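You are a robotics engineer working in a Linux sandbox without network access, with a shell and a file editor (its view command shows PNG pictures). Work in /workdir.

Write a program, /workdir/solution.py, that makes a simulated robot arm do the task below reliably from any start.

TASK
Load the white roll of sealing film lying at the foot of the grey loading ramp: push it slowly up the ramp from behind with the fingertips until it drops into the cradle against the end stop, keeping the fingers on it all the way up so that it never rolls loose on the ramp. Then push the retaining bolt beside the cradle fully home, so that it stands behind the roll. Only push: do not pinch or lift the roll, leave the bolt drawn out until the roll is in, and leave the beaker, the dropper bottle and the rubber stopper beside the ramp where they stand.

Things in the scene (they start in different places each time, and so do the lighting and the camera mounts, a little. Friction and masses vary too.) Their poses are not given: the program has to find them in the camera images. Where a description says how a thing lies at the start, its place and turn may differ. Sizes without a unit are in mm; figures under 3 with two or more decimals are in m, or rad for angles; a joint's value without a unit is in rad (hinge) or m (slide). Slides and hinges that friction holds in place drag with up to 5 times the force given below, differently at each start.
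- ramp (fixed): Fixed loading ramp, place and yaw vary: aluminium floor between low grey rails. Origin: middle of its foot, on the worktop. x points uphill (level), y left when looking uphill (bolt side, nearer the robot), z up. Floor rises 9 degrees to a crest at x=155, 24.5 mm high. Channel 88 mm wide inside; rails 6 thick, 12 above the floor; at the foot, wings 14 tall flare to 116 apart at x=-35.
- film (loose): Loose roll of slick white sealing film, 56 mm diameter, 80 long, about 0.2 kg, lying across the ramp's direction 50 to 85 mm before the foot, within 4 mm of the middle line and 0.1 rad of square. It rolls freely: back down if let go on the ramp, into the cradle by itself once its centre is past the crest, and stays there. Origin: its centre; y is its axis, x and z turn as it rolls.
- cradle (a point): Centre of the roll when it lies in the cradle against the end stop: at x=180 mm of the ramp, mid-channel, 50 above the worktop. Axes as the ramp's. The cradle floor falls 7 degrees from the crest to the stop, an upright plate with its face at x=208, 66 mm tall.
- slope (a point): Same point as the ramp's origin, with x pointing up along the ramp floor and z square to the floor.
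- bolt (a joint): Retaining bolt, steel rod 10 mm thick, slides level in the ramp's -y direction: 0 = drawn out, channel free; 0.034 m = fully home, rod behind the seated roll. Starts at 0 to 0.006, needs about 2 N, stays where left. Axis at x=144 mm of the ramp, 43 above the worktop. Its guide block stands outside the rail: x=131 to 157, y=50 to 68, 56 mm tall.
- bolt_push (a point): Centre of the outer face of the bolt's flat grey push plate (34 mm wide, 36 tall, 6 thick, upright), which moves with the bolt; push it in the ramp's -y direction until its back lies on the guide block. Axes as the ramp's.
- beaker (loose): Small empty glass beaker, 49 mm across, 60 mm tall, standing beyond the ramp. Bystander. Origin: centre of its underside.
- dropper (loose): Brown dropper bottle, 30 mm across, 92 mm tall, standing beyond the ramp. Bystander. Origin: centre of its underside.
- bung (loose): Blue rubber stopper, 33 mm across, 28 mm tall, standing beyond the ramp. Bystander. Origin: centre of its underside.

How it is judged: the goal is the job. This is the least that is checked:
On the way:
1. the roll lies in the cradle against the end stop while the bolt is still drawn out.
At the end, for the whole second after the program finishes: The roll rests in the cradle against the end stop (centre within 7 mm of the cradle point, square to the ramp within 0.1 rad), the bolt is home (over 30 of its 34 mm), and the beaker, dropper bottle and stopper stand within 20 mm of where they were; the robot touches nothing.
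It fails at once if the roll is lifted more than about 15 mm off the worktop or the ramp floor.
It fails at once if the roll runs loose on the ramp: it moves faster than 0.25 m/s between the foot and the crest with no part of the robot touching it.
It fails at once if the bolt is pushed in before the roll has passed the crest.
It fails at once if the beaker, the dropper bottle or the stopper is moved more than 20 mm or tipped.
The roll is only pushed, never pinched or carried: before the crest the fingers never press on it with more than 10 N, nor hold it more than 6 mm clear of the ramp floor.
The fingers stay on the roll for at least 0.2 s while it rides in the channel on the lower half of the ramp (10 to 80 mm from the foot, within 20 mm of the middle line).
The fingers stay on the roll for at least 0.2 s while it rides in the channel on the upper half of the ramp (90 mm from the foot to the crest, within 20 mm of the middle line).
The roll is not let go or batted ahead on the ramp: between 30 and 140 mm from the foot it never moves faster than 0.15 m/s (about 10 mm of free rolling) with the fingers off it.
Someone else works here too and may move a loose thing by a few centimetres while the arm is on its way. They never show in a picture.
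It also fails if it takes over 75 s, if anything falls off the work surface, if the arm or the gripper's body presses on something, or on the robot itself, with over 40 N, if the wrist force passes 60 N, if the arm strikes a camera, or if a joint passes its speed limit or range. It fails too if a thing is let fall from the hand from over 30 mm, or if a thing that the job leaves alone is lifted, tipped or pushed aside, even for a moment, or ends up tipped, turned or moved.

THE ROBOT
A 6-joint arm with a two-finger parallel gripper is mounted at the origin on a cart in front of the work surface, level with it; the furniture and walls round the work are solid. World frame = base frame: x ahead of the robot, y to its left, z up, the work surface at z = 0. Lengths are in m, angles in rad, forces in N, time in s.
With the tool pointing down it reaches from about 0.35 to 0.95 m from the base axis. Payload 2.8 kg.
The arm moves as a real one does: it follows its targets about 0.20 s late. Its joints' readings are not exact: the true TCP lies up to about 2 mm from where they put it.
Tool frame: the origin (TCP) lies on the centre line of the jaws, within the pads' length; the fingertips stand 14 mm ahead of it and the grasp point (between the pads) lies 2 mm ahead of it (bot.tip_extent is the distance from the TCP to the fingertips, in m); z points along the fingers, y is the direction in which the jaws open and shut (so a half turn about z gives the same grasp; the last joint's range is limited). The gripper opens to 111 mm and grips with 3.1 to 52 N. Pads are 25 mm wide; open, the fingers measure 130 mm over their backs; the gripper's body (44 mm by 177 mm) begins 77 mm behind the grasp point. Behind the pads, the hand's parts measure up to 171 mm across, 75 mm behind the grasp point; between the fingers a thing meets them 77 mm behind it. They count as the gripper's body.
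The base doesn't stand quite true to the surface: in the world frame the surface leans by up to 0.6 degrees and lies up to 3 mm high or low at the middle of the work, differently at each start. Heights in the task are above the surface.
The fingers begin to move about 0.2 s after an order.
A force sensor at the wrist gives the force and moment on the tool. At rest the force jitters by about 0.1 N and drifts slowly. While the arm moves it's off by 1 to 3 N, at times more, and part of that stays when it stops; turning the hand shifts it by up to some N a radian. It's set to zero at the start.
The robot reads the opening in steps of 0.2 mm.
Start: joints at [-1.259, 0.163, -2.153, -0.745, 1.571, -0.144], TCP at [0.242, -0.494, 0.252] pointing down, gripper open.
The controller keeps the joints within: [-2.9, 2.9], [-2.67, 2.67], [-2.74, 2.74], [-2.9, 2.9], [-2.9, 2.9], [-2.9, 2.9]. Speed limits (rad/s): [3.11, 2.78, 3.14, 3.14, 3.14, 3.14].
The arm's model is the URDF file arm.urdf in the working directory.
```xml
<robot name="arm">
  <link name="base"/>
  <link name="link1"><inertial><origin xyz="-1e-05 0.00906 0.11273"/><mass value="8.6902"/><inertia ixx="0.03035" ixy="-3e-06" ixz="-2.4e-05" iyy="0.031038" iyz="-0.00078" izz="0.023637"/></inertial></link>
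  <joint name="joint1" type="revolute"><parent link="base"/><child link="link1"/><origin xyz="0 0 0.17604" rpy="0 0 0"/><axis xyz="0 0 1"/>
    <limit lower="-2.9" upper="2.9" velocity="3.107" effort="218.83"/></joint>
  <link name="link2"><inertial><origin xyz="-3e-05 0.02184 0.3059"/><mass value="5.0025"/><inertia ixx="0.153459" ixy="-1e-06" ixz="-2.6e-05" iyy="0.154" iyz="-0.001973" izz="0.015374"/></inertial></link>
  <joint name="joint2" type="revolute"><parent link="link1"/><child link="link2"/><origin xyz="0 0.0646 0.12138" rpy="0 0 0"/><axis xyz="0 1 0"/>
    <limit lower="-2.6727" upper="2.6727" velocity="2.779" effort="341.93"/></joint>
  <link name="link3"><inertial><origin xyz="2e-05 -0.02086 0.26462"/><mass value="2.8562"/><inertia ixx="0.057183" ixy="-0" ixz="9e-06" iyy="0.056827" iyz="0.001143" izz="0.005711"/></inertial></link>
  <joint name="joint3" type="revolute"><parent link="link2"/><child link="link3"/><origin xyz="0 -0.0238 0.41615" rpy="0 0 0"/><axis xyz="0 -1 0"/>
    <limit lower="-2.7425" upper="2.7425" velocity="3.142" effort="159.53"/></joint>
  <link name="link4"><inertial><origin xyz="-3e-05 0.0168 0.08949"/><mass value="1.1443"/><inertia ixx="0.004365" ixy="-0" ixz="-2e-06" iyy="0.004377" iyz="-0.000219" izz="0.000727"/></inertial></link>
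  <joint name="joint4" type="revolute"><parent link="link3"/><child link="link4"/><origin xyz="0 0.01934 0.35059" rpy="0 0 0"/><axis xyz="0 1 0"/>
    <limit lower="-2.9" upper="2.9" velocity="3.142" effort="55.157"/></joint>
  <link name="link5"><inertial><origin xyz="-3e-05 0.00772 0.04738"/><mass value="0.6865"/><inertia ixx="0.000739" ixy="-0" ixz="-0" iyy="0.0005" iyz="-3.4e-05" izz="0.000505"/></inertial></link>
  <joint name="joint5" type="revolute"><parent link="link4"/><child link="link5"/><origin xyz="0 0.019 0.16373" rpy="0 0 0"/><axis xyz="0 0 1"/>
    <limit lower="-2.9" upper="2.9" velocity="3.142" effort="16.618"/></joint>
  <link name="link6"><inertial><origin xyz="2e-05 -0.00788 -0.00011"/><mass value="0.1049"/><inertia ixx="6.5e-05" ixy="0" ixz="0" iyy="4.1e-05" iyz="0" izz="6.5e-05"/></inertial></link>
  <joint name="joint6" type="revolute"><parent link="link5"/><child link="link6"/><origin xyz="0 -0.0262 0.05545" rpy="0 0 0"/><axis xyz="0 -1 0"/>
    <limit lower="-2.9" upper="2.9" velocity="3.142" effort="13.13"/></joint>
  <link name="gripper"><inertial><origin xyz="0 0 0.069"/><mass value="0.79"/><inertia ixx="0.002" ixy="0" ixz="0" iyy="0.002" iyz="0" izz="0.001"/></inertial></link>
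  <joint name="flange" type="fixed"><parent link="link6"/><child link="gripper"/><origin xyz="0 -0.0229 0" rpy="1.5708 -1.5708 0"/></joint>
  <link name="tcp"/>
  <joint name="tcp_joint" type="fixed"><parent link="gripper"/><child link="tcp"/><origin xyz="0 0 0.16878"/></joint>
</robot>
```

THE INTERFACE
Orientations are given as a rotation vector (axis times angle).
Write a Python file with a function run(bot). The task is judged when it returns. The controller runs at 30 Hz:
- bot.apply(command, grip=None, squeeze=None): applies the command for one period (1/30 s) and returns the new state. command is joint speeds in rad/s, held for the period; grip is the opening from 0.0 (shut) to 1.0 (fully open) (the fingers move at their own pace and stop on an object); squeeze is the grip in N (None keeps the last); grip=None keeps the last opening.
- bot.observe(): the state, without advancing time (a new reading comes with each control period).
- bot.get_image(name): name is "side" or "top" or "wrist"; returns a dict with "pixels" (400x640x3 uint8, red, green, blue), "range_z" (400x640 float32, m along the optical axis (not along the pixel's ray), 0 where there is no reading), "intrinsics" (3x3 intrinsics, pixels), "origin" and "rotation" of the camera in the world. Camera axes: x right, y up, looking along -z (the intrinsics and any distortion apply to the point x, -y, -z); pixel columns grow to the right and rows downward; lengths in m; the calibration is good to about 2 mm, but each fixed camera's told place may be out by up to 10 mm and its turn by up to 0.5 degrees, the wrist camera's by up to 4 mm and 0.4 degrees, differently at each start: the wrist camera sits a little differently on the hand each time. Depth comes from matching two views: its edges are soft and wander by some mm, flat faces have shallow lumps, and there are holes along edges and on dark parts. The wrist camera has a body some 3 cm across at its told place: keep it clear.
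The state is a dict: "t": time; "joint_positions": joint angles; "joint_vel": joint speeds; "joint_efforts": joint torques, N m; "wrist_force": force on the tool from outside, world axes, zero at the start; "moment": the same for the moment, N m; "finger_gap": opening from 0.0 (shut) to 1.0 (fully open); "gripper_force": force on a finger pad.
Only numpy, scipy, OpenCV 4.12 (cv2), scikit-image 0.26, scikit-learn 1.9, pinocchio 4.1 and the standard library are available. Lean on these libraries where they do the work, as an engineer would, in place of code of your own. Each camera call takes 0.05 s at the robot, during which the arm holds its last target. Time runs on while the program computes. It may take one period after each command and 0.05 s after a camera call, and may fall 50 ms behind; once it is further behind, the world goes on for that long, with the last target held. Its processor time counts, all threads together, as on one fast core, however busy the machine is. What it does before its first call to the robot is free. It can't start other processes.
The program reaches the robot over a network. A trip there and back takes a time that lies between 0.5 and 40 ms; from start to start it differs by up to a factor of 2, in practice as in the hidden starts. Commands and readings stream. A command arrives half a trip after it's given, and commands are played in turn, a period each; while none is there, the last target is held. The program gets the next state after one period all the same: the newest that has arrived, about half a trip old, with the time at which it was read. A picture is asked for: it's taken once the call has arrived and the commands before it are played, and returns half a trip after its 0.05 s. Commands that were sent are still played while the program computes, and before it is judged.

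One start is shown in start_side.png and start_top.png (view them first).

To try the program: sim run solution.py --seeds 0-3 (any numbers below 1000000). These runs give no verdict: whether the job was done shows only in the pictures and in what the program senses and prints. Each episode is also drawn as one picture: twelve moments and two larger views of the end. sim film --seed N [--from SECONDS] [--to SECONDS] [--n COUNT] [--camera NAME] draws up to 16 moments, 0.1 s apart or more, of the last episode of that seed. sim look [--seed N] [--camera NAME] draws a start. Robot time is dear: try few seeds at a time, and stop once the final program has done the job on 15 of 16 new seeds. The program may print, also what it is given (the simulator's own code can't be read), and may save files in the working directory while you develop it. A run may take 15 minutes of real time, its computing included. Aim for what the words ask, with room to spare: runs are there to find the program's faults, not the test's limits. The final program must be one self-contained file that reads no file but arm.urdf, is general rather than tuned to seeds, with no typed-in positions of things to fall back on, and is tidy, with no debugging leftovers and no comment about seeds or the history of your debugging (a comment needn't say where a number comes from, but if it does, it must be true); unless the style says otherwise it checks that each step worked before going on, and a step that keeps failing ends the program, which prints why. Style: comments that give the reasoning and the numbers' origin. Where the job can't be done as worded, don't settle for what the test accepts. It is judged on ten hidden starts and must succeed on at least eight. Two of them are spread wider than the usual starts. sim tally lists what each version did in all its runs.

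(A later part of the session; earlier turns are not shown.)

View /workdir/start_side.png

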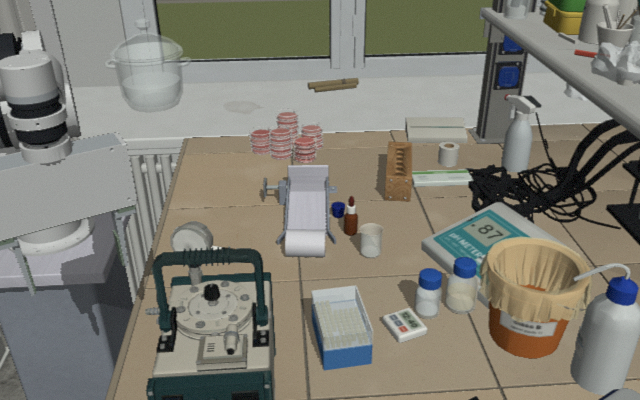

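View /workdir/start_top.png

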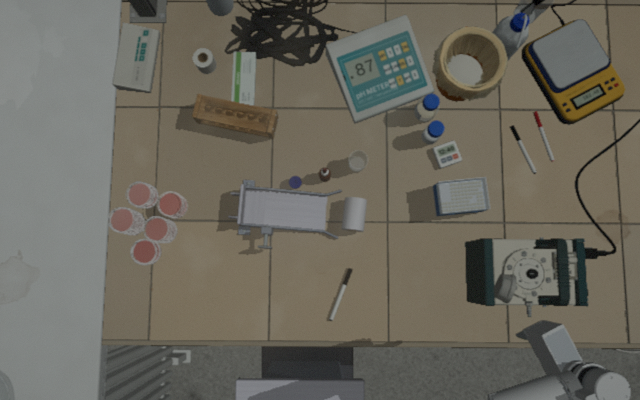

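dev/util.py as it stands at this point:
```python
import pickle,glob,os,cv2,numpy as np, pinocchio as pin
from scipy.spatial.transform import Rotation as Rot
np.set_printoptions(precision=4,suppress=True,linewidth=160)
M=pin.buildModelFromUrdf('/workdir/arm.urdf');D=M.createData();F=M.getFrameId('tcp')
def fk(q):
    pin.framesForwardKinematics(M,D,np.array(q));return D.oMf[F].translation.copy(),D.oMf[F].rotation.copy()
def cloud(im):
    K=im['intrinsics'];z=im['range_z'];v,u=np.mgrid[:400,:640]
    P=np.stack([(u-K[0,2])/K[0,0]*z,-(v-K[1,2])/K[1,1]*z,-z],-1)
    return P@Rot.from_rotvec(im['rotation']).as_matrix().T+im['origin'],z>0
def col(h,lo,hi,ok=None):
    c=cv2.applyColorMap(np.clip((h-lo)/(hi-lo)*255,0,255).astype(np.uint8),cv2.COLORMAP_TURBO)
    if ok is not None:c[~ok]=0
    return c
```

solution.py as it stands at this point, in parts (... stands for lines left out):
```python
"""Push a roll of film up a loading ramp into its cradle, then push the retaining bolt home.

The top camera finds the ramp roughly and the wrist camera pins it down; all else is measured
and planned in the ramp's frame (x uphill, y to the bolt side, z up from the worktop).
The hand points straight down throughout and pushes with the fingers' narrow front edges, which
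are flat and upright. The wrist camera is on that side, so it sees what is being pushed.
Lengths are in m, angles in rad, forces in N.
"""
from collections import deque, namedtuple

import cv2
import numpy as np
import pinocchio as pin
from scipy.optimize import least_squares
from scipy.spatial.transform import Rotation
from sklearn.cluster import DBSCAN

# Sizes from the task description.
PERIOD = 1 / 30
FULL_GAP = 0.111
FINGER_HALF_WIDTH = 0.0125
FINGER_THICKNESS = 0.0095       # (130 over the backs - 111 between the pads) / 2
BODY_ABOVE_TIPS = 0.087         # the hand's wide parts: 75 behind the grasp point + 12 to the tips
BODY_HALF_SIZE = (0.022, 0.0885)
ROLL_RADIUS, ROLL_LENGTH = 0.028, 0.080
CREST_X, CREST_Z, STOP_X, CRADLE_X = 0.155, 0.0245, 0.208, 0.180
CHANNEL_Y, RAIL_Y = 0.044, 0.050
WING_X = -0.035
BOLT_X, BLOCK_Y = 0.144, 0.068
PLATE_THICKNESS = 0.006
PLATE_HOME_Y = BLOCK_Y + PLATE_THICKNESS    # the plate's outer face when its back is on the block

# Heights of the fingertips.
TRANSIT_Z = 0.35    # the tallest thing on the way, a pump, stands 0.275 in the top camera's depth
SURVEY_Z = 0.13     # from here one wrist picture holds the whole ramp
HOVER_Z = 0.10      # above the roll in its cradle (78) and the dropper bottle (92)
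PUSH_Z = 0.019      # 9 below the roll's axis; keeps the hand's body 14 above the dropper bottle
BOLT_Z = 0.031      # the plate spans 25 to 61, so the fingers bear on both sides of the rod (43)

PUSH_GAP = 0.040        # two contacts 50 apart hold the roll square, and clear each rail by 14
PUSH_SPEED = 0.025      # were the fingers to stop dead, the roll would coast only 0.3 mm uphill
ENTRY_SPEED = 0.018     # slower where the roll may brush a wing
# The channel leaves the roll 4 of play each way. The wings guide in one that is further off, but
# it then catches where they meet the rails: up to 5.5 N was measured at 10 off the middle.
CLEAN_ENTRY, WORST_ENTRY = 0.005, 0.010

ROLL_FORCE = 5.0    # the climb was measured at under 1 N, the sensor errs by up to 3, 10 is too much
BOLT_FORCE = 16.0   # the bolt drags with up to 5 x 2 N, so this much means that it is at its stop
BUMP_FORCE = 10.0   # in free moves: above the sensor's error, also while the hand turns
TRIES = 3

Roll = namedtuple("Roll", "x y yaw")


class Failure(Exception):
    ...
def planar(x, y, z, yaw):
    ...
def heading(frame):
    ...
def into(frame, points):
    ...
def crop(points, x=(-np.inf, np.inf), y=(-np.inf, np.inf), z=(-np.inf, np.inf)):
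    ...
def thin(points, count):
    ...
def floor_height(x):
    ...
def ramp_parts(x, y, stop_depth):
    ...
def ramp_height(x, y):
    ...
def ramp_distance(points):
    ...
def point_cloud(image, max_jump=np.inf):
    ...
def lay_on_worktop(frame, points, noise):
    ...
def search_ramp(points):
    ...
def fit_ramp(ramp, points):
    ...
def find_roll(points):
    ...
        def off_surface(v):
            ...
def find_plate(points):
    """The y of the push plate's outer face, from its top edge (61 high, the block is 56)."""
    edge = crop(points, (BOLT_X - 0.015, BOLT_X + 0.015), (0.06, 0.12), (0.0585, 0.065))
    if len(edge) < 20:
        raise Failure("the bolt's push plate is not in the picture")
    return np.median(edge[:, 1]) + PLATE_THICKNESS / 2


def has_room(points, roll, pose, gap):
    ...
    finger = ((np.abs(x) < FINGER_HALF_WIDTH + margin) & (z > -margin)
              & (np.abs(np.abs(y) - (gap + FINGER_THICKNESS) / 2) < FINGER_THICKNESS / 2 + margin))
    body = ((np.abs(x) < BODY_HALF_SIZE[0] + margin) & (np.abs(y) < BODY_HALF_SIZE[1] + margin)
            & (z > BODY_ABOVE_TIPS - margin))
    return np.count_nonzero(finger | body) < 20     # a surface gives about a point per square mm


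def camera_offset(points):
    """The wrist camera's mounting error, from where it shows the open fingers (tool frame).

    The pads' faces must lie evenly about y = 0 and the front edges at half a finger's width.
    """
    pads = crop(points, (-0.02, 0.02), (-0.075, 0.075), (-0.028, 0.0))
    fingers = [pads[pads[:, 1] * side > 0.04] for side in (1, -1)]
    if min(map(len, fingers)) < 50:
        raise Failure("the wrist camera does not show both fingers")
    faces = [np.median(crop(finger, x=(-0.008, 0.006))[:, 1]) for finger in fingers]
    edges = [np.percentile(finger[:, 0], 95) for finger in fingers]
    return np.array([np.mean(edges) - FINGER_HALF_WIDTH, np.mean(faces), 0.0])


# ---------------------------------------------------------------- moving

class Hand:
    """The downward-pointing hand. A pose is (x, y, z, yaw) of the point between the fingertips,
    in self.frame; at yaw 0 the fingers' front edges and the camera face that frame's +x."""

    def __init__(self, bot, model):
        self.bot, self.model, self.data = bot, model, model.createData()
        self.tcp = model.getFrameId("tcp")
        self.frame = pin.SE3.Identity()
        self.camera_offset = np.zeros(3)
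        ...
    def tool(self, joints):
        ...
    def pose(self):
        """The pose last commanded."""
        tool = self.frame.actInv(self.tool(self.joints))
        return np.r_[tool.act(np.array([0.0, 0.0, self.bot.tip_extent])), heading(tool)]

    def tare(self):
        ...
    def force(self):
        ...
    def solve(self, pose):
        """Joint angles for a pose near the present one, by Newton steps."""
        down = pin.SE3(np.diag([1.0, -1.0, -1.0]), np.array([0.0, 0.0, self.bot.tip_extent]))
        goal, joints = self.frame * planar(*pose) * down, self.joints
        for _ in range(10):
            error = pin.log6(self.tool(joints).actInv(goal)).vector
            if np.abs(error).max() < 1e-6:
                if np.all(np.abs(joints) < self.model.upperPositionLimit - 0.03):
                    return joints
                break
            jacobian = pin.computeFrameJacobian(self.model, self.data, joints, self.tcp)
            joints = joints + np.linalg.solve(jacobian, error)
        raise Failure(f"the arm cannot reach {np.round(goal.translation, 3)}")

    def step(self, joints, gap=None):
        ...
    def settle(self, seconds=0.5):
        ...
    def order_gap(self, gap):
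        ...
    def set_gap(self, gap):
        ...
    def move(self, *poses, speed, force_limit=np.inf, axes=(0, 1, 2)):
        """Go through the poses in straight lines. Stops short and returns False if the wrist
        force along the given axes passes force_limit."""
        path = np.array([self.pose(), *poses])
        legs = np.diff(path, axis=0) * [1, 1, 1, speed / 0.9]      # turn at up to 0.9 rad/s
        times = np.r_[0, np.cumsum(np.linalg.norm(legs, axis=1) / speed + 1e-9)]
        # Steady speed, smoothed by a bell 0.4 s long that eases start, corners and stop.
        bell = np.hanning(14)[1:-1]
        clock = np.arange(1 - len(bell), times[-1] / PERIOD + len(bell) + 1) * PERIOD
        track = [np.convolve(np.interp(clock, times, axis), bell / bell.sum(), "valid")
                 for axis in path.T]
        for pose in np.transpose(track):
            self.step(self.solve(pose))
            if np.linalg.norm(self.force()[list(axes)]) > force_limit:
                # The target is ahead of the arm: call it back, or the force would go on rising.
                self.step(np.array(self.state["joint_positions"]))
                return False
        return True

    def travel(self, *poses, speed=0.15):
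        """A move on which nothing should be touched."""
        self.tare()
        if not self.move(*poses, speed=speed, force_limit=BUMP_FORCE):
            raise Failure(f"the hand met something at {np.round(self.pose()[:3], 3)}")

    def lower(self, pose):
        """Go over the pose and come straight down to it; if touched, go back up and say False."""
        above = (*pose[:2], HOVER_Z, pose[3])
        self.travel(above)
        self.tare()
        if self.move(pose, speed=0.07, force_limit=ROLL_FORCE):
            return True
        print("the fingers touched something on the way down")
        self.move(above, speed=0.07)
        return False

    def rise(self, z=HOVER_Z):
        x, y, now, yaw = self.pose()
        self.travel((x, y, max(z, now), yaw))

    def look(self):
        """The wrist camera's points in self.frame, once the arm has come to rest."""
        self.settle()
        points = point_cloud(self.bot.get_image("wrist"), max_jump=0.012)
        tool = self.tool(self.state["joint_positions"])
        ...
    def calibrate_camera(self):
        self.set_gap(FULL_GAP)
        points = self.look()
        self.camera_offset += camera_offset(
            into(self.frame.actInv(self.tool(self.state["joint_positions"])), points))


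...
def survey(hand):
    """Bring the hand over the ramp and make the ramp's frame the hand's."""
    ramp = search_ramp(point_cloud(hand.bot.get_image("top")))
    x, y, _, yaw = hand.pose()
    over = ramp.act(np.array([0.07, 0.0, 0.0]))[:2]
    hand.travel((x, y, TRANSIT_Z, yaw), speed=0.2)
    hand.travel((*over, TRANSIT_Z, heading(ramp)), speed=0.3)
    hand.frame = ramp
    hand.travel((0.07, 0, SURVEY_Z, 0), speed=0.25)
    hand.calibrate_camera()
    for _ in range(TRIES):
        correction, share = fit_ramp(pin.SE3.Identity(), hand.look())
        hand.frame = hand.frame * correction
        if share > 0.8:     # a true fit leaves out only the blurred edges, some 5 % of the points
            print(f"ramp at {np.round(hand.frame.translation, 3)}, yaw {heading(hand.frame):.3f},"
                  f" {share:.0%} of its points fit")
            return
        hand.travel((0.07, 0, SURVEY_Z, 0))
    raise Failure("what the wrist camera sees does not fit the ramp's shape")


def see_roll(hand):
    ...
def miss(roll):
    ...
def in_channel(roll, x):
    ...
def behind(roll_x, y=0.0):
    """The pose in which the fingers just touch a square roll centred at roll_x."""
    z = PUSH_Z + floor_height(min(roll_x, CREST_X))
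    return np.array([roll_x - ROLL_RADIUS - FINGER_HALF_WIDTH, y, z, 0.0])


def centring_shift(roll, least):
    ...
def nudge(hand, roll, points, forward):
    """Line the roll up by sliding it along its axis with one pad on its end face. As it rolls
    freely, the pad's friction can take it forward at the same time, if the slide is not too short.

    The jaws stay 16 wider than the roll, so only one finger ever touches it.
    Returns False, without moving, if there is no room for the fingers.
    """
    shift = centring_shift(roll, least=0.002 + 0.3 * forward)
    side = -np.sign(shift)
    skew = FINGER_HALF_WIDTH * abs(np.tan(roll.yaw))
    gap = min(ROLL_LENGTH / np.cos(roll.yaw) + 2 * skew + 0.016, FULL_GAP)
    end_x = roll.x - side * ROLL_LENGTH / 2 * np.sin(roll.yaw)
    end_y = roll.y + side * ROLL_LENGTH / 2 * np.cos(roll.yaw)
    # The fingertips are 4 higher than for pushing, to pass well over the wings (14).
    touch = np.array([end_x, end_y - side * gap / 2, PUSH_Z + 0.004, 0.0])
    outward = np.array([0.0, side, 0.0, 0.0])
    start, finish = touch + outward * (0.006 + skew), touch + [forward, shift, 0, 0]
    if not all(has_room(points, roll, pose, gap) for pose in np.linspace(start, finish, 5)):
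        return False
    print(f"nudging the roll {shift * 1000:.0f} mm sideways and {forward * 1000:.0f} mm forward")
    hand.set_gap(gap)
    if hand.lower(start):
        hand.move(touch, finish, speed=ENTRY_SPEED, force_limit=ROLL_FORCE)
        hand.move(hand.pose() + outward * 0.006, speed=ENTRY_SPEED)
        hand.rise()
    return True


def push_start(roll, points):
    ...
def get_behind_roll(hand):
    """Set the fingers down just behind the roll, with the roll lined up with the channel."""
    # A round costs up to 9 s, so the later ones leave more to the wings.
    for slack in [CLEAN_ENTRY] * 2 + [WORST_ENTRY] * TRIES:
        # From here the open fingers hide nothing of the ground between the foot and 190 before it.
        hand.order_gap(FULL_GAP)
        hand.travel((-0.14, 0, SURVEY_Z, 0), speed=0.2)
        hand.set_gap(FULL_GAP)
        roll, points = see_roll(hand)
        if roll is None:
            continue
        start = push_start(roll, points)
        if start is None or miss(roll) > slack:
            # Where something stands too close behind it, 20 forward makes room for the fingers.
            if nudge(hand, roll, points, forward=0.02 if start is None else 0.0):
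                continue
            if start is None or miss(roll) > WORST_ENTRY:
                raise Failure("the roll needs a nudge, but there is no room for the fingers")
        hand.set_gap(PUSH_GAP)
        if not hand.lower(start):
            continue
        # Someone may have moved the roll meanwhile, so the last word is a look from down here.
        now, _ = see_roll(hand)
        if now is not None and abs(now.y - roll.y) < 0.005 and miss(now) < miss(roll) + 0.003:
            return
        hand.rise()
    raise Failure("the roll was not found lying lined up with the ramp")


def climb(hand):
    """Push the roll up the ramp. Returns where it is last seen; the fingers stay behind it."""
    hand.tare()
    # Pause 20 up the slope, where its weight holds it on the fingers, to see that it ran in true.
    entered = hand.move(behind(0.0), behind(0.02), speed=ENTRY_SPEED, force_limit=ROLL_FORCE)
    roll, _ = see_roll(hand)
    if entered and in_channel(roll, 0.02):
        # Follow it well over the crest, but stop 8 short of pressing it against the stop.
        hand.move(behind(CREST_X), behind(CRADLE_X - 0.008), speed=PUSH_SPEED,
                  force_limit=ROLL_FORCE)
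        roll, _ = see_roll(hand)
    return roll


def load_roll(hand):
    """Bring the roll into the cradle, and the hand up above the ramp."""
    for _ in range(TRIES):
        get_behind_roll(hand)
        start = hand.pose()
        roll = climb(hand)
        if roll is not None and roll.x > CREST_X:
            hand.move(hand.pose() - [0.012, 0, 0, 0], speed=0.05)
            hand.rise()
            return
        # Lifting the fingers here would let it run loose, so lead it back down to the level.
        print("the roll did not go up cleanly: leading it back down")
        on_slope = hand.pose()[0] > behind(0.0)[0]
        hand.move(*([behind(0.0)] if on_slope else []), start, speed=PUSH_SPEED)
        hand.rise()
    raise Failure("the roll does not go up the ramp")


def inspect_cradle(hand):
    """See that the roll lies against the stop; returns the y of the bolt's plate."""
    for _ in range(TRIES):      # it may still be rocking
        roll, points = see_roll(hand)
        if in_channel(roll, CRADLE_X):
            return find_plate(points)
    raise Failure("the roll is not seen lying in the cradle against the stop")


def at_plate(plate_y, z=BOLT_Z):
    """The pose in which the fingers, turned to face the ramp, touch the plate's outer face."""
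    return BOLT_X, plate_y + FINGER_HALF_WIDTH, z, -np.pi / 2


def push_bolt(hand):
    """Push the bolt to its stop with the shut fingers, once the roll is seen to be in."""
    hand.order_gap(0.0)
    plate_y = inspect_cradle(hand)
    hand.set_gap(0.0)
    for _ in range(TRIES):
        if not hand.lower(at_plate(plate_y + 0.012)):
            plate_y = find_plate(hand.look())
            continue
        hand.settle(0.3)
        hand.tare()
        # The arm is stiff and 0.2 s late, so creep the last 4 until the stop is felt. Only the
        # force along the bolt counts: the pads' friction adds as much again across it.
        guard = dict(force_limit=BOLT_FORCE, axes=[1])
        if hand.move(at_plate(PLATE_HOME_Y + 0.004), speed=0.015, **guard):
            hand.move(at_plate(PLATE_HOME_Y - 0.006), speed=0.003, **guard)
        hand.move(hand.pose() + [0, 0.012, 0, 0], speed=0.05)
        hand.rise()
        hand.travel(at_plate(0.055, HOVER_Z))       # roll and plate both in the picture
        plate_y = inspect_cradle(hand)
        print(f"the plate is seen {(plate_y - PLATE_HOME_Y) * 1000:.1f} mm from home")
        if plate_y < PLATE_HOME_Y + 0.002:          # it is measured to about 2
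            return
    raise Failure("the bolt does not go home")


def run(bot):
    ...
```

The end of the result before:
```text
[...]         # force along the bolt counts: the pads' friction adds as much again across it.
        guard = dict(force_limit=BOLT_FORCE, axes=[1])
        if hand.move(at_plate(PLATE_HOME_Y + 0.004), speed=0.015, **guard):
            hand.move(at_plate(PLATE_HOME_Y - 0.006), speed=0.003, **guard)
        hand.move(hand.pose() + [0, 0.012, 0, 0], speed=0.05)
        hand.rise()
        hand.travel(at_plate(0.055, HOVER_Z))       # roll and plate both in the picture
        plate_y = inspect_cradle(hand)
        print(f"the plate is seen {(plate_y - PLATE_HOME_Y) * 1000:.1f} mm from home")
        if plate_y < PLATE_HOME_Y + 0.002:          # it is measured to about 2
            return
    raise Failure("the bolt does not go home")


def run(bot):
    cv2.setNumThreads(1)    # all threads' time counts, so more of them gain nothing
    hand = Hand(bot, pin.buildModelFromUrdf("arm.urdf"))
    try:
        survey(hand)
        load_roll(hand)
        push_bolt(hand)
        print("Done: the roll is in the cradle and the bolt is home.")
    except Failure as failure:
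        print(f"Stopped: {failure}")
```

```bash
cd /workdir; python3 - <<'E'
s=open('solution.py').read()
def rep(a,b):
    global s
    assert s.count(a)==1,a
    s=s.replace(a,b)
rep('Lengths are in m, angles in rad, forces in N.','Lengths are in m in the code and in mm in the comments; angles are in rad, forces in N.')
rep('# Sizes from the task description.','# Figures from the task description.')
rep('''ROLL_FORCE = 5.0    # the climb was measured at under 1 N, the sensor errs by up to 3, 10 is too much''',
    '''ROLL_FORCE = 6.0    # the climb measures up to 1.5 N and the sensor errs by 3 N; 10 N is too much''')
rep('''BUMP_FORCE = 10.0   # in free moves: above the sensor's error, also while the hand turns''',
    '''BUMP_FORCE = 10.0   # in free moves: well above the sensor's error
TURN_FORCE = 5.0    # more per rad that the hand turns, which shifts the sensor by "some N"''')
rep('''        self.tare()
        if not self.move(*poses, speed=speed, force_limit=BUMP_FORCE):
''','''        self.tare()
        limit = BUMP_FORCE + TURN_FORCE * abs(poses[-1][3] - self.pose()[3])
        if not self.move(*poses, speed=speed, force_limit=limit):
''')
rep('''    def rise(self, z=HOVER_Z):
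        x, y, now, yaw = self.pose()
        self.travel((x, y, max(z, now), yaw))
''','''    def rise(self):
        x, y, _, yaw = self.pose()
        self.travel((x, y, HOVER_Z, yaw))
''')
rep('def camera_offset(points):','def measure_camera_offset(points):')
rep('''        self.set_gap(FULL_GAP)
        points = self.look()
        self.camera_offset += camera_offset(
            into(self.frame.actInv(self.tool(self.state["joint_positions"])), points))
''','''        """Take the wrist camera's mounting error (up to 4) out of all later looks."""
        self.set_gap(FULL_GAP)
        points = self.look()
        tool = self.frame.actInv(self.tool(self.state["joint_positions"]))
        self.camera_offset += measure_camera_offset(into(tool, points))
''')
rep('''        # From here the open fingers hide nothing of the ground between the foot and 190 before it.
''','''        # From here the camera sees the foot and, between the open fingers, what is behind the roll.
''')
rep('''    hand.travel((0.07, 0, SURVEY_Z, 0), speed=0.25)
''','''    hand.travel(view, speed=0.25)
''')
rep('''        hand.travel((0.07, 0, SURVEY_Z, 0))
''','''        hand.travel(view)
''')
rep('''    over = ramp.act(np.array([0.07, 0.0, 0.0]))[:2]
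''','''    view = np.array([0.07, 0.0, SURVEY_Z, 0.0])     # puts wings, bolt and stop in one picture
    over = ramp.act(view[:3])[:2]
''')
a=s.index('def climb(');b=s.index('def inspect_cradle')
s=s[:a]+'''def climb(hand):
    """Push the roll up the ramp. Says whether it is over the crest; the fingers stay behind it."""
    hand.tare()
    # Pause 20 up the slope, where its weight holds it on the fingers, to see that it ran in true.
    if not hand.move(behind(0.0), behind(0.02), speed=ENTRY_SPEED, force_limit=ROLL_FORCE):
        return False
    if not in_channel(see_roll(hand)[0], 0.02):
        return False
    # Follow it well over the crest, but stop 8 short of pressing it against the stop.
    if hand.move(behind(CREST_X), behind(CRADLE_X - 0.008), speed=PUSH_SPEED,
                 force_limit=ROLL_FORCE):
        hand.settle()
        return True
    roll, _ = see_roll(hand)
    return roll is not None and roll.x > CREST_X


def load_roll(hand):
    """Bring the roll into the cradle, and the hand up above the ramp."""
    for _ in range(TRIES):
        get_behind_roll(hand)
        start = hand.pose()
        if climb(hand):
            hand.move(hand.pose() - [0.012, 0, 0, 0], speed=0.05)   # so as not to rub it in rising
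            hand.rise()
            return
        # Lifting the fingers here would let it run loose, so lead it back down to the level.
        print("the roll did not go up cleanly: leading it back down")
        way_down = [behind(0.0), start] if hand.pose()[0] > behind(0.0)[0] else [start]
        hand.move(*way_down, speed=PUSH_SPEED)
        hand.rise()
    raise Failure("the roll does not go up the ramp")


'''+s[b:]
rep('''def at_plate(plate_y, z=BOLT_Z):''','''def at_plate(plate_y):''')
rep('plate_y + FINGER_HALF_WIDTH, z, -np.pi / 2','plate_y + FINGER_HALF_WIDTH, BOLT_Z, -np.pi / 2')
rep('''        hand.travel(at_plate(0.055, HOVER_Z))       # roll and plate both in the picture
''','''        # Step downhill, so that the whole roll is in view and the fingers do not hide the plate.
        hand.travel((BOLT_X - 0.035, 0.08, HOVER_Z, -np.pi / 2))
''')
rep('''        # force along the bolt counts: the pads' friction adds as much again across it.''',
'''        # force along the bolt counts: the pads' friction can add as much again across it.''')
open('solution.py','w').write(s)
E
awk 'length>100' solution.py
cat >> dev/rec.py <<'E'
_run0=_run
def _run(r):
    _run0(r); r.get_image('top')
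E
cat > dev/fault.py <<'E'

# ---- dev: injected faults
_see=see_roll;_n=[0];_at=at_plate;_ic=in_channel;_k=[0];_sv=survey;MODE=[0]
def survey(hand):
    _sv(hand);MODE[0]=int(hand.frame.translation[0]>.61)
    if MODE[0]==0:   # roll right at the foot, then survey again
        hand.travel((-0.14,0,HOVER_Z,0),speed=.25);r,_=_see(hand)
        hand.travel((r.x,r.y,HOVER_Z,r.yaw),(r.x,r.y,.02,r.yaw))
        hand.bot.apply(np.zeros(6),grip=0.6,squeeze=3.1);hand.settle(.7)
        hand.move((-.03,.006,.02,0.05),speed=.06);hand.settle(.3)
        hand.order_gap(.095);hand.settle(.4);hand.rise();hand.bot.apply(np.zeros(6),grip=1,squeeze=20)
        hand.travel((.07,0,SURVEY_Z,0));c,sh=fit_ramp(planar(.015,-.015,0,.04),hand.look());print('refit',c.translation,heading(c),sh)
def see_roll(hand):
    r,p=_see(hand);_n[0]+=1
    if MODE[0]==1 and _n[0]==1:print('FAKE moved');r=Roll(r.x-.02,r.y-.006,0.)
    return r,p
def at_plate(y):
    if MODE[0]==0 and y<.08 and _k[0]<2:_k[0]+=1;return _at(.088)
    return _at(y)
def in_channel(r,x):
    if MODE[0]==1 and x<.1 and not _k[0]:_k[0]=1;return False
    return _ic(r,x)
E
cat solution.py dev/fault.py dev/rec.py > dev/t5.py; sim run dev/t5.py --seeds 0-1
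```

```text
seed 0: ran (62.62 s, 0.41 s of it while the program computed)
  peaks (forces smoothed over 0.04 s; joint_speed as a share of its limit): {'wrist_N': 24.98, 'joint_speed': 0.27}
  printed:
    ramp at [ 0.627 -0.103  0.003], yaw 1.420, 96% of its points fit
    roll at x -57, y 2 mm, yaw 0.04
    FAKE moved
    roll at x -57, y 2 mm, yaw 0.04
    roll at x -57, y 2 mm, yaw 0.04
    roll at x -57, y 2 mm, yaw 0.05
    roll at x 20, y 3 mm, yaw 0.00
    the roll did not go up cleanly: leading it back down
    roll at x -6, y 3 mm, yaw 0.00
    roll at x -5, y 2 mm, yaw 0.00
    roll at x 20, y 3 mm, yaw 0.01
    roll at x 180, y 4 mm, yaw -0.00
    roll at x 180, y 3 mm, yaw -0.00
    the plate is seen -1.5 mm from home
    Done: the roll is in the cradle and the bolt is home.
    tag 453167 t 61.2167
seed 1: ran (64.58 s, 0.58 s of it while the program computed)
  peaks (forces smoothed over 0.04 s; joint_speed as a share of its limit): {'wrist_N': 23.12, 'joint_speed': 0.26}
  printed:
    ramp at [ 0.596 -0.11   0.002], yaw 1.746, 96% of its points fit
    roll at x -74, y -2 mm, yaw -0.02
    refit [ 1.30447190e-07  1.44850401e-04 -1.77700301e-05] -0.0018704728147946454 0.9580645161290322
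    roll at x -33, y 5 mm, yaw 0.05
    nudging the roll -5 mm sideways and 0 mm forward
    roll at x -33, y -1 mm, yaw 0.01
    roll at x -33, y -1 mm, yaw 0.02
    roll at x 19, y 0 mm, yaw 0.00
    roll at x 180, y 2 mm, yaw -0.00
    roll at x 180, y 1 mm, yaw -0.00
    the plate is seen 12.0 mm from home
    roll at x 180, y 1 mm, yaw -0.00
    the plate is seen -0.8 mm from home
    Done: the roll is in the cradle and the bolt is home.
    tag 459026 t 63.175
seed 0 drawn, picture: /workdir/pics/film_40_0.png
seed 1 drawn, picture: /workdir/pics/film_40_1.png
2 run
```

```bash
cd /workdir; sim run solution.py --seeds 100-107 | tee dev/f1.txt
```

```text
seed 100: ran (41.54 s, 0.67 s of it while the program computed)
  peaks (forces smoothed over 0.04 s; joint_speed as a share of its limit): {'wrist_N': 26.47, 'joint_speed': 0.28}
  printed:
    ramp at [ 0.56  -0.007 -0.001], yaw 1.421, 94% of its points fit
    roll at x -51, y -2 mm, yaw 0.08
    roll at x -51, y -1 mm, yaw 0.08
    roll at x 20, y 3 mm, yaw -0.00
    roll at x 180, y 4 mm, yaw 0.00
    roll at x 179, y 3 mm, yaw 0.00
    the plate is seen -0.5 mm from home
    Done: the roll is in the cradle and the bolt is home.
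seed 101: ran (43.06 s, 0.28 s of it while the program computed)
  peaks (forces smoothed over 0.04 s; joint_speed as a share of its limit): {'wrist_N': 22.41, 'joint_speed': 0.27}
  printed:
    ramp at [ 0.548 -0.039 -0.002], yaw 1.622, 95% of its points fit
    roll at x -75, y 2 mm, yaw -0.03
    roll at x -75, y 3 mm, yaw -0.03
    roll at x 20, y 2 mm, yaw 0.00
    roll at x 180, y 3 mm, yaw 0.00
    roll at x 180, y 3 mm, yaw 0.00
    the plate is seen -0.7 mm from home
    Done: the roll is in the cradle and the bolt is home.
seed 102: ran (42.76 s, 0.58 s of it while the program computed)
  peaks (forces smoothed over 0.04 s; joint_speed as a share of its limit): {'wrist_N': 21.62, 'joint_speed': 0.27}
  printed:
    ramp at [ 0.568 -0.086 -0.006], yaw 1.518, 95% of its points fit
    roll at x -62, y -2 mm, yaw 0.01
    roll at x -62, y -1 mm, yaw 0.01
    roll at x 20, y 1 mm, yaw 0.00
    roll at x 180, y 1 mm, yaw -0.00
    roll at x 179, y 1 mm, yaw -0.01
    the plate is seen -1.0 mm from home
    Done: the roll is in the cradle and the bolt is home.
seed 103: ran (33.6 s, 0.81 s of it while the program computed)
  peaks (forces smoothed over 0.04 s; joint_speed as a share of its limit): {'wrist_N': 1.29, 'joint_speed': 0.27}
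  printed:
    ramp at [ 0.545 -0.206 -0.003], yaw 1.709, 96% of its points fit
    roll at x -55, y -6 mm, yaw 0.04
    roll at x -55, y -5 mm, yaw 0.03
    roll at x 20, y -2 mm, yaw -0.00
    roll at x 180, y -2 mm, yaw 0.00
    Stopped: the arm cannot reach [ 0.395 -0.081  0.092]
seed 104: ran (42.97 s, 0.39 s of it while the program computed)
  peaks (forces smoothed over 0.04 s; joint_speed as a share of its limit): {'wrist_N': 24.04, 'joint_speed': 0.3}
  printed:
    ramp at [0.498 0.03  0.001], yaw 1.457, 96% of its points fit
    roll at x -72, y 1 mm, yaw -0.02
    roll at x -72, y 1 mm, yaw -0.02
    roll at x 20, y 1 mm, yaw -0.00
    roll at x 180, y 2 mm, yaw -0.00
    roll at x 179, y 2 mm, yaw 0.00
    the plate is seen -0.6 mm from home
    Done: the roll is in the cradle and the bolt is home.
seed 105: ran (42.73 s, 0.16 s of it while the program computed)
  peaks (forces smoothed over 0.04 s; joint_speed as a share of its limit): {'wrist_N': 21.99, 'joint_speed': 0.26}
  printed:
    ramp at [ 0.564 -0.086  0.003], yaw 1.593, 95% of its points fit
    roll at x -72, y -3 mm, yaw 0.00
    roll at x -72, y -3 mm, yaw 0.01
    roll at x 20, y -2 mm, yaw 0.01
    roll at x 180, y -0 mm, yaw 0.00
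    roll at x 180, y -1 mm, yaw 0.00
    the plate is seen -1.0 mm from home
    Done: the roll is in the cradle and the bolt is home.
seed 106: ran (49.88 s, 0.59 s of it while the program computed)
  peaks (forces smoothed over 0.04 s; joint_speed as a share of its limit): {'wrist_N': 29.32, 'joint_speed': 0.25}
  printed:
    ramp at [ 0.657 -0.173  0.001], yaw 1.574, 95% of its points fit
    roll at x -51, y -5 mm, yaw -0.06
    nudging the roll 6 mm sideways and 0 mm forward
    roll at x -57, y -0 mm, yaw 0.01
    roll at x -57, y 0 mm, yaw -0.00
    roll at x 20, y 1 mm, yaw -0.00
    roll at x 180, y 3 mm, yaw -0.00
    roll at x 180, y 2 mm, yaw -0.01
    the plate is seen -1.2 mm from home
    Done: the roll is in the cradle and the bolt is home.
seed 107: ran (42.96 s, 0.55 s of it while the program computed)
  peaks (forces smoothed over 0.04 s; joint_speed as a share of its limit): {'wrist_N': 23.27, 'joint_speed': 0.25}
  printed:
    ramp at [ 0.612 -0.197 -0.   ], yaw 1.675, 96% of its points fit
    roll at x -68, y -4 mm, yaw 0.09
    roll at x -68, y -4 mm, yaw 0.10
    roll at x 19, y 2 mm, yaw 0.01
    roll at x 180, y 4 mm, yaw -0.00
    roll at x 180, y 3 mm, yaw -0.00
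    the plate is seen -1.8 mm from home
    Done: the roll is in the cradle and the bolt is home.
seed 100 drawn, picture: /workdir/pics/film_48_100.png
seed 101 drawn, picture: /workdir/pics/film_48_101.png
seed 102 drawn, picture: /workdir/pics/film_48_102.png
seed 103 drawn, picture: /workdir/pics/film_48_103.png
seed 104 drawn, picture: /workdir/pics/film_48_104.png
seed 105 drawn, picture: /workdir/pics/film_48_105.png
seed 106 drawn, picture: /workdir/pics/film_48_106.png
seed 107 drawn, picture: /workdir/pics/film_48_107.png
8 run
```

```bash
cd /workdir; cat > dev/k.py <<'E'
from util import *
def ik(p,R,q):
    for _ in range(200):
        pin.framesForwardKinematics(M,D,q);e=pin.log6(D.oMf[F].actInv(pin.SE3(R,p))).vector
        if abs(e).max()<1e-7:return q
        dq=np.linalg.solve(pin.computeFrameJacobian(M,D,q,F),e);q=q+dq/max(1,abs(dq).max()/.1)
    return q*np.nan
for tilt in (0,10,20,30):
  for z in (.02,.031,.07,.1,.13):
    out=[]
    for r in (.28,.31,.34,.37,.40,.43,.46):
        R=Rot.from_euler('y',tilt,degrees=True).as_matrix()@np.diag([1,-1,-1.])
        q=ik(np.array([r,0,z])-R[:,2]*.014,R,np.array([-.18,.5,-2.12,-1.05,1.57,-.1]));out.append('%.2f:(%.2f %.2f %.2f)'%(r,*q[1:4]))
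    print(tilt,z,*out)
E
python3 dev/k.py
```

View /workdir/pics/film_48_103.png

```text
0 0.02 0.28:(2.11 -3.10 -3.65) 0.31:(1.38 -2.97 -2.78) 0.34:(1.09 -2.88 -2.40) 0.37:(0.93 -2.79 -2.15) 0.40:(0.84 -2.70 -1.97) 0.43:(0.79 -2.62 -1.84) 0.46:(0.76 -2.53 -1.72)
0 0.031 0.28:(nan nan nan) 0.31:(1.32 -2.99 -2.74) 0.34:(1.02 -2.89 -2.34) 0.37:(0.87 -2.80 -2.09) 0.40:(0.78 -2.71 -1.92) 0.43:(0.74 -2.62 -1.79) 0.46:(0.72 -2.54 -1.68)
0 0.07 0.28:(nan nan nan) 0.31:(0.95 -3.02 -2.40) 0.34:(0.70 -2.90 -2.04) 0.37:(0.61 -2.81 -1.84) 0.40:(0.56 -2.72 -1.71) 0.43:(0.55 -2.63 -1.61) 0.46:(0.55 -2.54 -1.52)
0 0.1 0.28:(nan nan nan) 0.31:(0.51 -2.99 -1.93) 0.34:(0.42 -2.89 -1.74) 0.37:(0.39 -2.80 -1.62) 0.40:(0.39 -2.71 -1.53) 0.43:(0.40 -2.62 -1.46) 0.46:(0.42 -2.54 -1.39)
0 0.13 0.28:(0.08 -3.02 -1.53) 0.31:(0.11 -2.93 -1.48) 0.34:(0.15 -2.85 -1.43) 0.37:(0.19 -2.77 -1.38) 0.40:(0.22 -2.69 -1.34) 0.43:(0.26 -2.60 -1.30) 0.46:(0.30 -2.52 -1.25)
10 0.02 0.28:(0.98 -2.96 -2.20) 0.31:(0.78 -2.86 -1.90) 0.34:(0.69 -2.77 -1.71) 0.37:(0.64 -2.68 -1.58) 0.40:(0.62 -2.59 -1.47) 0.43:(0.62 -2.51 -1.38) 0.46:(0.63 -2.42 -1.30)
10 0.031 0.28:(0.87 -2.96 -2.09) 0.31:(0.69 -2.86 -1.81) 0.34:(0.62 -2.77 -1.64) 0.37:(0.58 -2.68 -1.52) 0.40:(0.57 -2.59 -1.42) 0.43:(0.57 -2.51 -1.34) 0.46:(0.59 -2.42 -1.26)
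10 0.07 0.28:(0.42 -2.94 -1.62) 0.31:(0.37 -2.84 -1.48) 0.34:(0.37 -2.76 -1.38) 0.37:(0.38 -2.67 -1.30) 0.40:(0.39 -2.58 -1.23) 0.43:(0.42 -2.50 -1.17) 0.46:(0.45 -2.41 -1.12)
10 0.1 0.28:(0.10 -2.89 -1.25) 0.31:(0.14 -2.81 -1.21) 0.34:(0.18 -2.73 -1.17) 0.37:(0.22 -2.65 -1.13) 0.40:(0.26 -2.56 -1.08) 0.43:(0.31 -2.48 -1.04) 0.46:(0.35 -2.39 -1.00)
10 0.13 0.28:(-0.15 -2.83 -0.94) 0.31:(-0.06 -2.76 -0.96) 0.34:(0.02 -2.69 -0.96) 0.37:(0.09 -2.61 -0.95) 0.40:(0.14 -2.53 -0.93) 0.43:(0.20 -2.45 -0.91) 0.46:(0.25 -2.37 -0.88)
20 0.02 0.28:(0.54 -2.80 -1.43) 0.31:(0.51 -2.71 -1.31) 0.34:(0.50 -2.62 -1.21) 0.37:(0.51 -2.54 -1.13) 0.40:(0.52 -2.45 -1.06) 0.43:(0.55 -2.36 -0.99) 0.46:(0.57 -2.27 -0.93)
20 0.031 0.28:(0.46 -2.80 -1.35) 0.31:(0.45 -2.71 -1.24) 0.34:(0.45 -2.62 -1.16) 0.37:(0.46 -2.54 -1.08) 0.40:(0.48 -2.45 -1.02) 0.43:(0.51 -2.36 -0.95) 0.46:(0.54 -2.27 -0.89)
20 0.07 0.28:(0.19 -2.76 -1.05) 0.31:(0.23 -2.68 -1.00) 0.34:(0.27 -2.60 -0.95) 0.37:(0.30 -2.51 -0.90) 0.40:(0.34 -2.43 -0.86) 0.43:(0.38 -2.34 -0.81) 0.46:(0.43 -2.26 -0.77)
20 0.1 0.28:(0.01 -2.72 -0.83) 0.31:(0.08 -2.65 -0.81) 0.34:(0.14 -2.57 -0.79) 0.37:(0.19 -2.49 -0.77) 0.40:(0.25 -2.41 -0.74) 0.43:(0.30 -2.32 -0.70) 0.46:(0.35 -2.24 -0.66)
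20 0.13 0.28:(-0.13 -2.67 -0.63) 0.31:(-0.05 -2.60 -0.64) 0.34:(0.03 -2.53 -0.64) 0.37:(0.09 -2.45 -0.63) 0.40:(0.16 -2.37 -0.61) 0.43:(0.21 -2.29 -0.59) 0.46:(0.27 -2.21 -0.56)
30 0.02 0.28:(0.42 -2.64 -0.97) 0.31:(0.43 -2.56 -0.90) 0.34:(0.45 -2.47 -0.84) 0.37:(0.48 -2.38 -0.77) 0.40:(0.51 -2.29 -0.72) 0.43:(0.54 -2.20 -0.66) 0.46:(0.58 -2.11 -0.60)
30 0.031 0.28:(0.36 -2.64 -0.91) 0.31:(0.38 -2.55 -0.85) 0.34:(0.41 -2.46 -0.79) 0.37:(0.44 -2.38 -0.73) 0.40:(0.48 -2.29 -0.68) 0.43:(0.51 -2.20 -0.63) 0.46:(0.55 -2.11 -0.57)
30 0.07 0.28:(0.18 -2.60 -0.70) 0.31:(0.23 -2.52 -0.66) 0.34:(0.27 -2.44 -0.63) 0.37:(0.32 -2.35 -0.59) 0.40:(0.37 -2.27 -0.55) 0.43:(0.41 -2.18 -0.50) 0.46:(0.46 -2.09 -0.46)
30 0.1 0.28:(0.06 -2.57 -0.54) 0.31:(0.12 -2.49 -0.52) 0.34:(0.18 -2.41 -0.50) 0.37:(0.23 -2.33 -0.47) 0.40:(0.29 -2.24 -0.44) 0.43:(0.34 -2.16 -0.41) 0.46:(0.39 -2.07 -0.37)
30 0.13 0.28:(-0.05 -2.52 -0.38) 0.31:(0.02 -2.45 -0.38) 0.34:(0.09 -2.37 -0.37) 0.37:(0.16 -2.29 -0.36) 0.40:(0.22 -2.21 -0.34) 0.43:(0.27 -2.12 -0.31) 0.46:(0.33 -2.04 -0.28)
```

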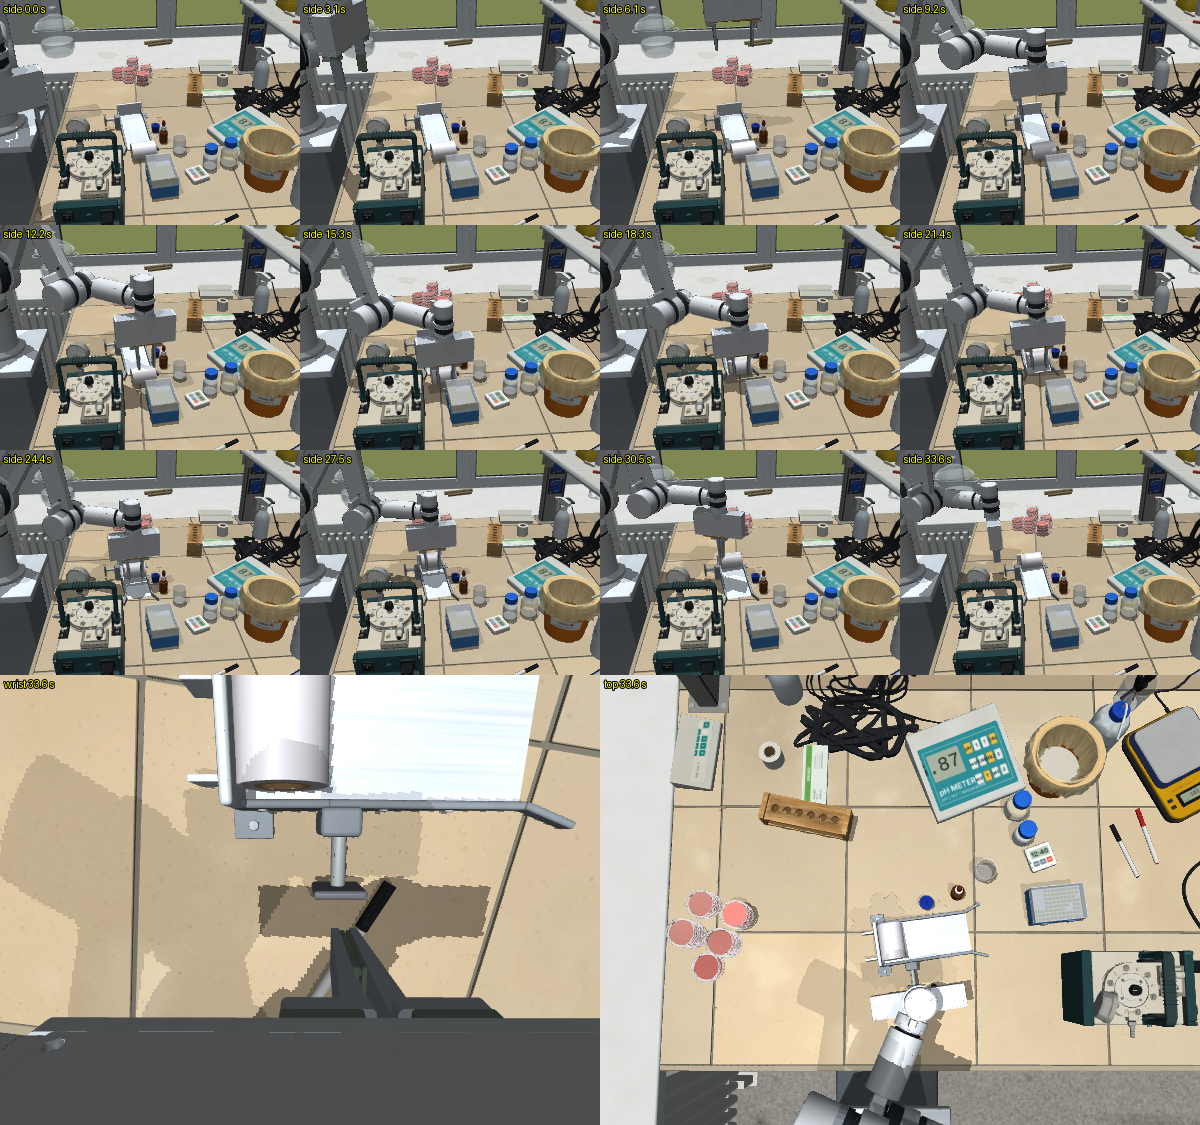

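```bash
cd /workdir; python3 - <<'E'
s=open('solution.py').read()
def rep(a,b):
    global s
    assert s.count(a)==1,a
    s=s.replace(a,b)
rep('''The hand points straight down throughout and pushes with the fingers' narrow front edges, which
are flat and upright. The wrist camera is on that side, so it sees what is being pushed.''',
'''The hand points down and pushes with the fingers' narrow front edges, which are flat and straight.
The wrist camera is on that side, so it sees what is being pushed.''')
rep('''PLATE_THICKNESS = 0.006
''','''PLATE_THICKNESS, PLATE_TOP_Z = 0.006, 0.061
''')
rep('''# Heights of the fingertips.
''','''# From the arm's model.
WRIST_TO_TIPS = 0.232
UPRIGHT_RADIUS = 0.44   # pointing down this near the base, the elbow is 0.15 rad from its limit

# Heights of the fingertips.
''')
rep('''    """The downward-pointing hand. A pose is (x, y, z, yaw) of the point between the fingertips,
    in self.frame; at yaw 0 the fingers' front edges and the camera face that frame's +x."""
''','''    """The downward-pointing hand. A pose is (x, y, z, yaw, lean) in self.frame, of the point
    between the fingertips. At yaw 0 the fingers' front edges and the camera face the frame's +x;
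    lean brings the wrist forward of the fingertips."""
''')
rep('''        return np.r_[tool.act(np.array([0.0, 0.0, self.bot.tip_extent])), heading(tool)]
''','''        tips = tool.act(np.array([0.0, 0.0, self.bot.tip_extent]))
        return np.r_[tips, heading(tool), -np.arcsin(tool.rotation[2, 0])]
''')
rep('''        down = pin.SE3(np.diag([1.0, -1.0, -1.0]), np.array([0.0, 0.0, self.bot.tip_extent]))
        goal, joints = self.frame * planar(*pose) * down, self.joints
''','''        turn = pin.rpy.rpyToMatrix(np.pi, pose[4], pose[3])
        goal = self.frame * pin.SE3(turn, pose[:3] - turn[:, 2] * self.bot.tip_extent)
        joints = self.joints
''')
rep('''        legs = np.diff(path, axis=0) * [1, 1, 1, speed / 0.9]      # turn at up to 0.9 rad/s
''','''        legs = np.diff(path, axis=0)
        legs[:, 3:] *= speed / 0.9      # turn at up to 0.9 rad/s
''')
rep('''    def travel(self, *poses, speed=0.15):''','''    def travel(self, pose, speed=0.15):''')
rep('''abs(poses[-1][3] - self.pose()[3])
        if not self.move(*poses, speed=speed, force_limit=limit):''','''np.linalg.norm((pose - self.pose())[3:])
        if not self.move(pose, speed=speed, force_limit=limit):''')
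rep("above = (*pose[:2], HOVER_Z, pose[3])","above = raised(pose, HOVER_Z)")
rep('''        x, y, _, yaw = self.pose()
        self.travel((x, y, HOVER_Z, yaw))
''','''        self.travel(raised(self.pose(), HOVER_Z))
''')
rep('''class Hand:''','''def hand_pose(x=0.0, y=0.0, z=0.0, yaw=0.0, lean=0.0):
    """A pose of the hand, or a step from one to another."""
    return np.array([x, y, z, yaw, lean])


def raised(pose, z):
    return hand_pose(pose[0], pose[1], z, pose[3], pose[4])


class Hand:''')
rep('''    x, y, _, yaw = hand.pose()
    view = np.array([0.07, 0.0, SURVEY_Z, 0.0])     # puts''','''    view = hand_pose(0.07, 0.0, SURVEY_Z)       # puts''')
rep("hand.travel((x, y, TRANSIT_Z, yaw), speed=0.2)","hand.travel(raised(hand.pose(), TRANSIT_Z), speed=0.2)")
rep("hand.travel((*over, TRANSIT_Z, heading(ramp)), speed=0.3)","hand.travel(hand_pose(*over, TRANSIT_Z, heading(ramp)), speed=0.3)")
rep("return np.array([roll_x - ROLL_RADIUS - FINGER_HALF_WIDTH, y, z, 0.0])","return hand_pose(roll_x - ROLL_RADIUS - FINGER_HALF_WIDTH, y, z)")
rep("hand.travel((-0.14, 0, SURVEY_Z, 0), speed=0.2)","hand.travel(hand_pose(-0.14, 0.0, SURVEY_Z), speed=0.2)")
rep("hand.move(hand.pose() - [0.012, 0, 0, 0], speed=0.05)   # so as not to rub it in rising","hand.move(hand.pose() - hand_pose(x=0.012), speed=0.05)     # not to rub it in rising")
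rep('''    shift = centring_shift(roll, least=0.002 + 0.3 * forward)
''','''    shift = centring_shift(roll, least=0.006 if forward else 0.002)
    # The pad bears above the axis, where the roll moves faster than its centre (1.8 times, as
    # measured). Start behind the middle of the end face by half of what the pad will gain on it.
    stroke = 1.8 * forward
''')
rep('''    touch = np.array([end_x, end_y - side * gap / 2, PUSH_Z + 0.004, 0.0])
    outward = np.array([0.0, side, 0.0, 0.0])
    start, finish = touch + outward * (0.006 + skew), touch + [forward, shift, 0, 0]
''','''    touch = hand_pose(end_x - (stroke - forward) / 2, end_y - side * gap / 2, PUSH_Z + 0.004)
    start, finish = touch + hand_pose(y=side * (0.006 + skew)), touch + hand_pose(stroke, shift)
''')
rep("hand.move(hand.pose() + outward * 0.006, speed=ENTRY_SPEED)","hand.move(hand.pose() + hand_pose(y=side * 0.006), speed=ENTRY_SPEED)")
a=s.index('def at_plate');b=s.index('def push_bolt')
s=s[:a]+'''def bolt_lean(ramp, plate_y):
    """The bolt points at the robot and can be too near its base for an upright hand. Lean over
    the ramp enough to keep the wrist out; at the most, 30 degrees, the body clears the roll by 15."""
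    radius = np.hypot(*ramp.act(np.array([BOLT_X, plate_y + 0.025, 0.0]))[:2])    # at the run-up
    return np.arcsin(np.clip((UPRIGHT_RADIUS - radius) / WRIST_TO_TIPS, 0.0, 0.5))


def at_plate(plate_y, lean):
    """The pose in which the fingers, facing the ramp, touch the plate (its top edge, if leaning)."""
    reach = FINGER_HALF_WIDTH / np.cos(lean) + (PLATE_TOP_Z - BOLT_Z) * np.tan(lean)
    return hand_pose(BOLT_X, plate_y + reach, BOLT_Z, -np.pi / 2, lean)


'''+s[b:]
rep('''    hand.set_gap(0.0)
''','''    hand.set_gap(0.0)
    lean = bolt_lean(hand.frame, plate_y)
''')
rep("at_plate(plate_y + 0.012)","at_plate(plate_y + 0.012, lean)")
rep("at_plate(PLATE_HOME_Y + 0.004)","at_plate(PLATE_HOME_Y + 0.004, lean)")
rep("at_plate(PLATE_HOME_Y - 0.006)","at_plate(PLATE_HOME_Y - 0.006, lean)")
rep("hand.pose() + [0, 0.012, 0, 0]","hand.pose() + hand_pose(y=0.012)")
rep("hand.travel((BOLT_X - 0.035, 0.08, HOVER_Z, -np.pi / 2))","hand.travel(hand_pose(BOLT_X - 0.035, 0.06, HOVER_Z, -np.pi / 2, lean))")
rep('''    edge = crop(points, (BOLT_X - 0.015, BOLT_X + 0.015), (0.06, 0.12), (0.0585, 0.065))
''','''    edge = crop(points, (BOLT_X - 0.015, BOLT_X + 0.015), (0.06, 0.12),
                (PLATE_TOP_Z - 0.0025, PLATE_TOP_Z + 0.004))
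''')
open('solution.py','w').write(s)
E
awk 'length>100' solution.py
cat > dev/fault.py <<'E'

# ---- dev: full lean, and the roll set close to the box
_bl=bolt_lean;_sv=survey
def bolt_lean(r,y):
    l=_bl(r,y) if r.translation[0]<.56 else np.radians(30);print('lean',np.degrees(l));return l
def survey(hand):
    _sv(hand)
    if hand.frame.translation[0]>.6:
        hand.travel(hand_pose(-0.14,0,HOVER_Z),speed=.25);r,_=see_roll(hand)
        hand.lower(hand_pose(r.x,r.y,.02,r.yaw))
        hand.bot.apply(np.zeros(6),grip=0.6,squeeze=3.1);hand.settle(.7)
        hand.move(hand_pose(-.09,.0,.02,0.05),speed=.06);hand.settle(.3)
        hand.order_gap(.095);hand.settle(.4);hand.rise();hand.bot.apply(np.zeros(6),grip=1,squeeze=20)
E
cat solution.py dev/fault.py dev/rec.py > dev/t5.py; sim run dev/t5.py --seeds 103; sim run dev/t5.py --seeds 107
```

```text
    the ramp enough to keep the wrist out; at the most, 30 degrees, the body clears the roll by 15."""
    """The pose in which the fingers, facing the ramp, touch the plate (its top edge, if leaning)."""
seed 103: ran (42.7 s, 0.47 s of it while the program computed)
  peaks (forces smoothed over 0.04 s; joint_speed as a share of its limit): {'wrist_N': 25.96, 'joint_speed': 0.27}
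  printed:
    ramp at [ 0.545 -0.206 -0.003], yaw 1.709, 96% of its points fit
    roll at x -55, y -5 mm, yaw 0.03
    roll at x -55, y -5 mm, yaw 0.03
    roll at x 19, y -2 mm, yaw -0.00
    roll at x 180, y -1 mm, yaw 0.00
    lean 8.982889455740944
    roll at x 180, y -2 mm, yaw 0.00
    the plate is seen -1.0 mm from home
    Done: the roll is in the cradle and the bolt is home.
    tag 428574 t 41.3
seed 103 drawn, picture: /workdir/pics/film_49_103.png
1 run
seed 107: ran (67.21 s, 0.37 s of it while the program computed)
  peaks (forces smoothed over 0.04 s; joint_speed as a share of its limit): {'wrist_N': 23.69, 'joint_speed': 0.27}
  printed:
    ramp at [ 0.612 -0.197 -0.   ], yaw 1.676, 96% of its points fit
    roll at x -68, y -4 mm, yaw 0.10
    roll at x -89, y -0 mm, yaw 0.06
    nudging the roll -6 mm sideways and 20 mm forward
    roll at x -73, y -7 mm, yaw 0.00
    nudging the roll 8 mm sideways and 0 mm forward
    roll at x -77, y -0 mm, yaw 0.00
    roll at x -77, y -0 mm, yaw 0.00
    roll at x 19, y 1 mm, yaw 0.01
    roll at x 180, y 2 mm, yaw -0.00
    lean 29.999999999999996
    roll at x 180, y 0 mm, yaw -0.01
    the plate is seen -2.0 mm from home
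    Done: the roll is in the cradle and the bolt is home.
    tag 429680 t 65.75
seed 107 drawn, picture: /workdir/pics/film_50_107.png
1 run
```

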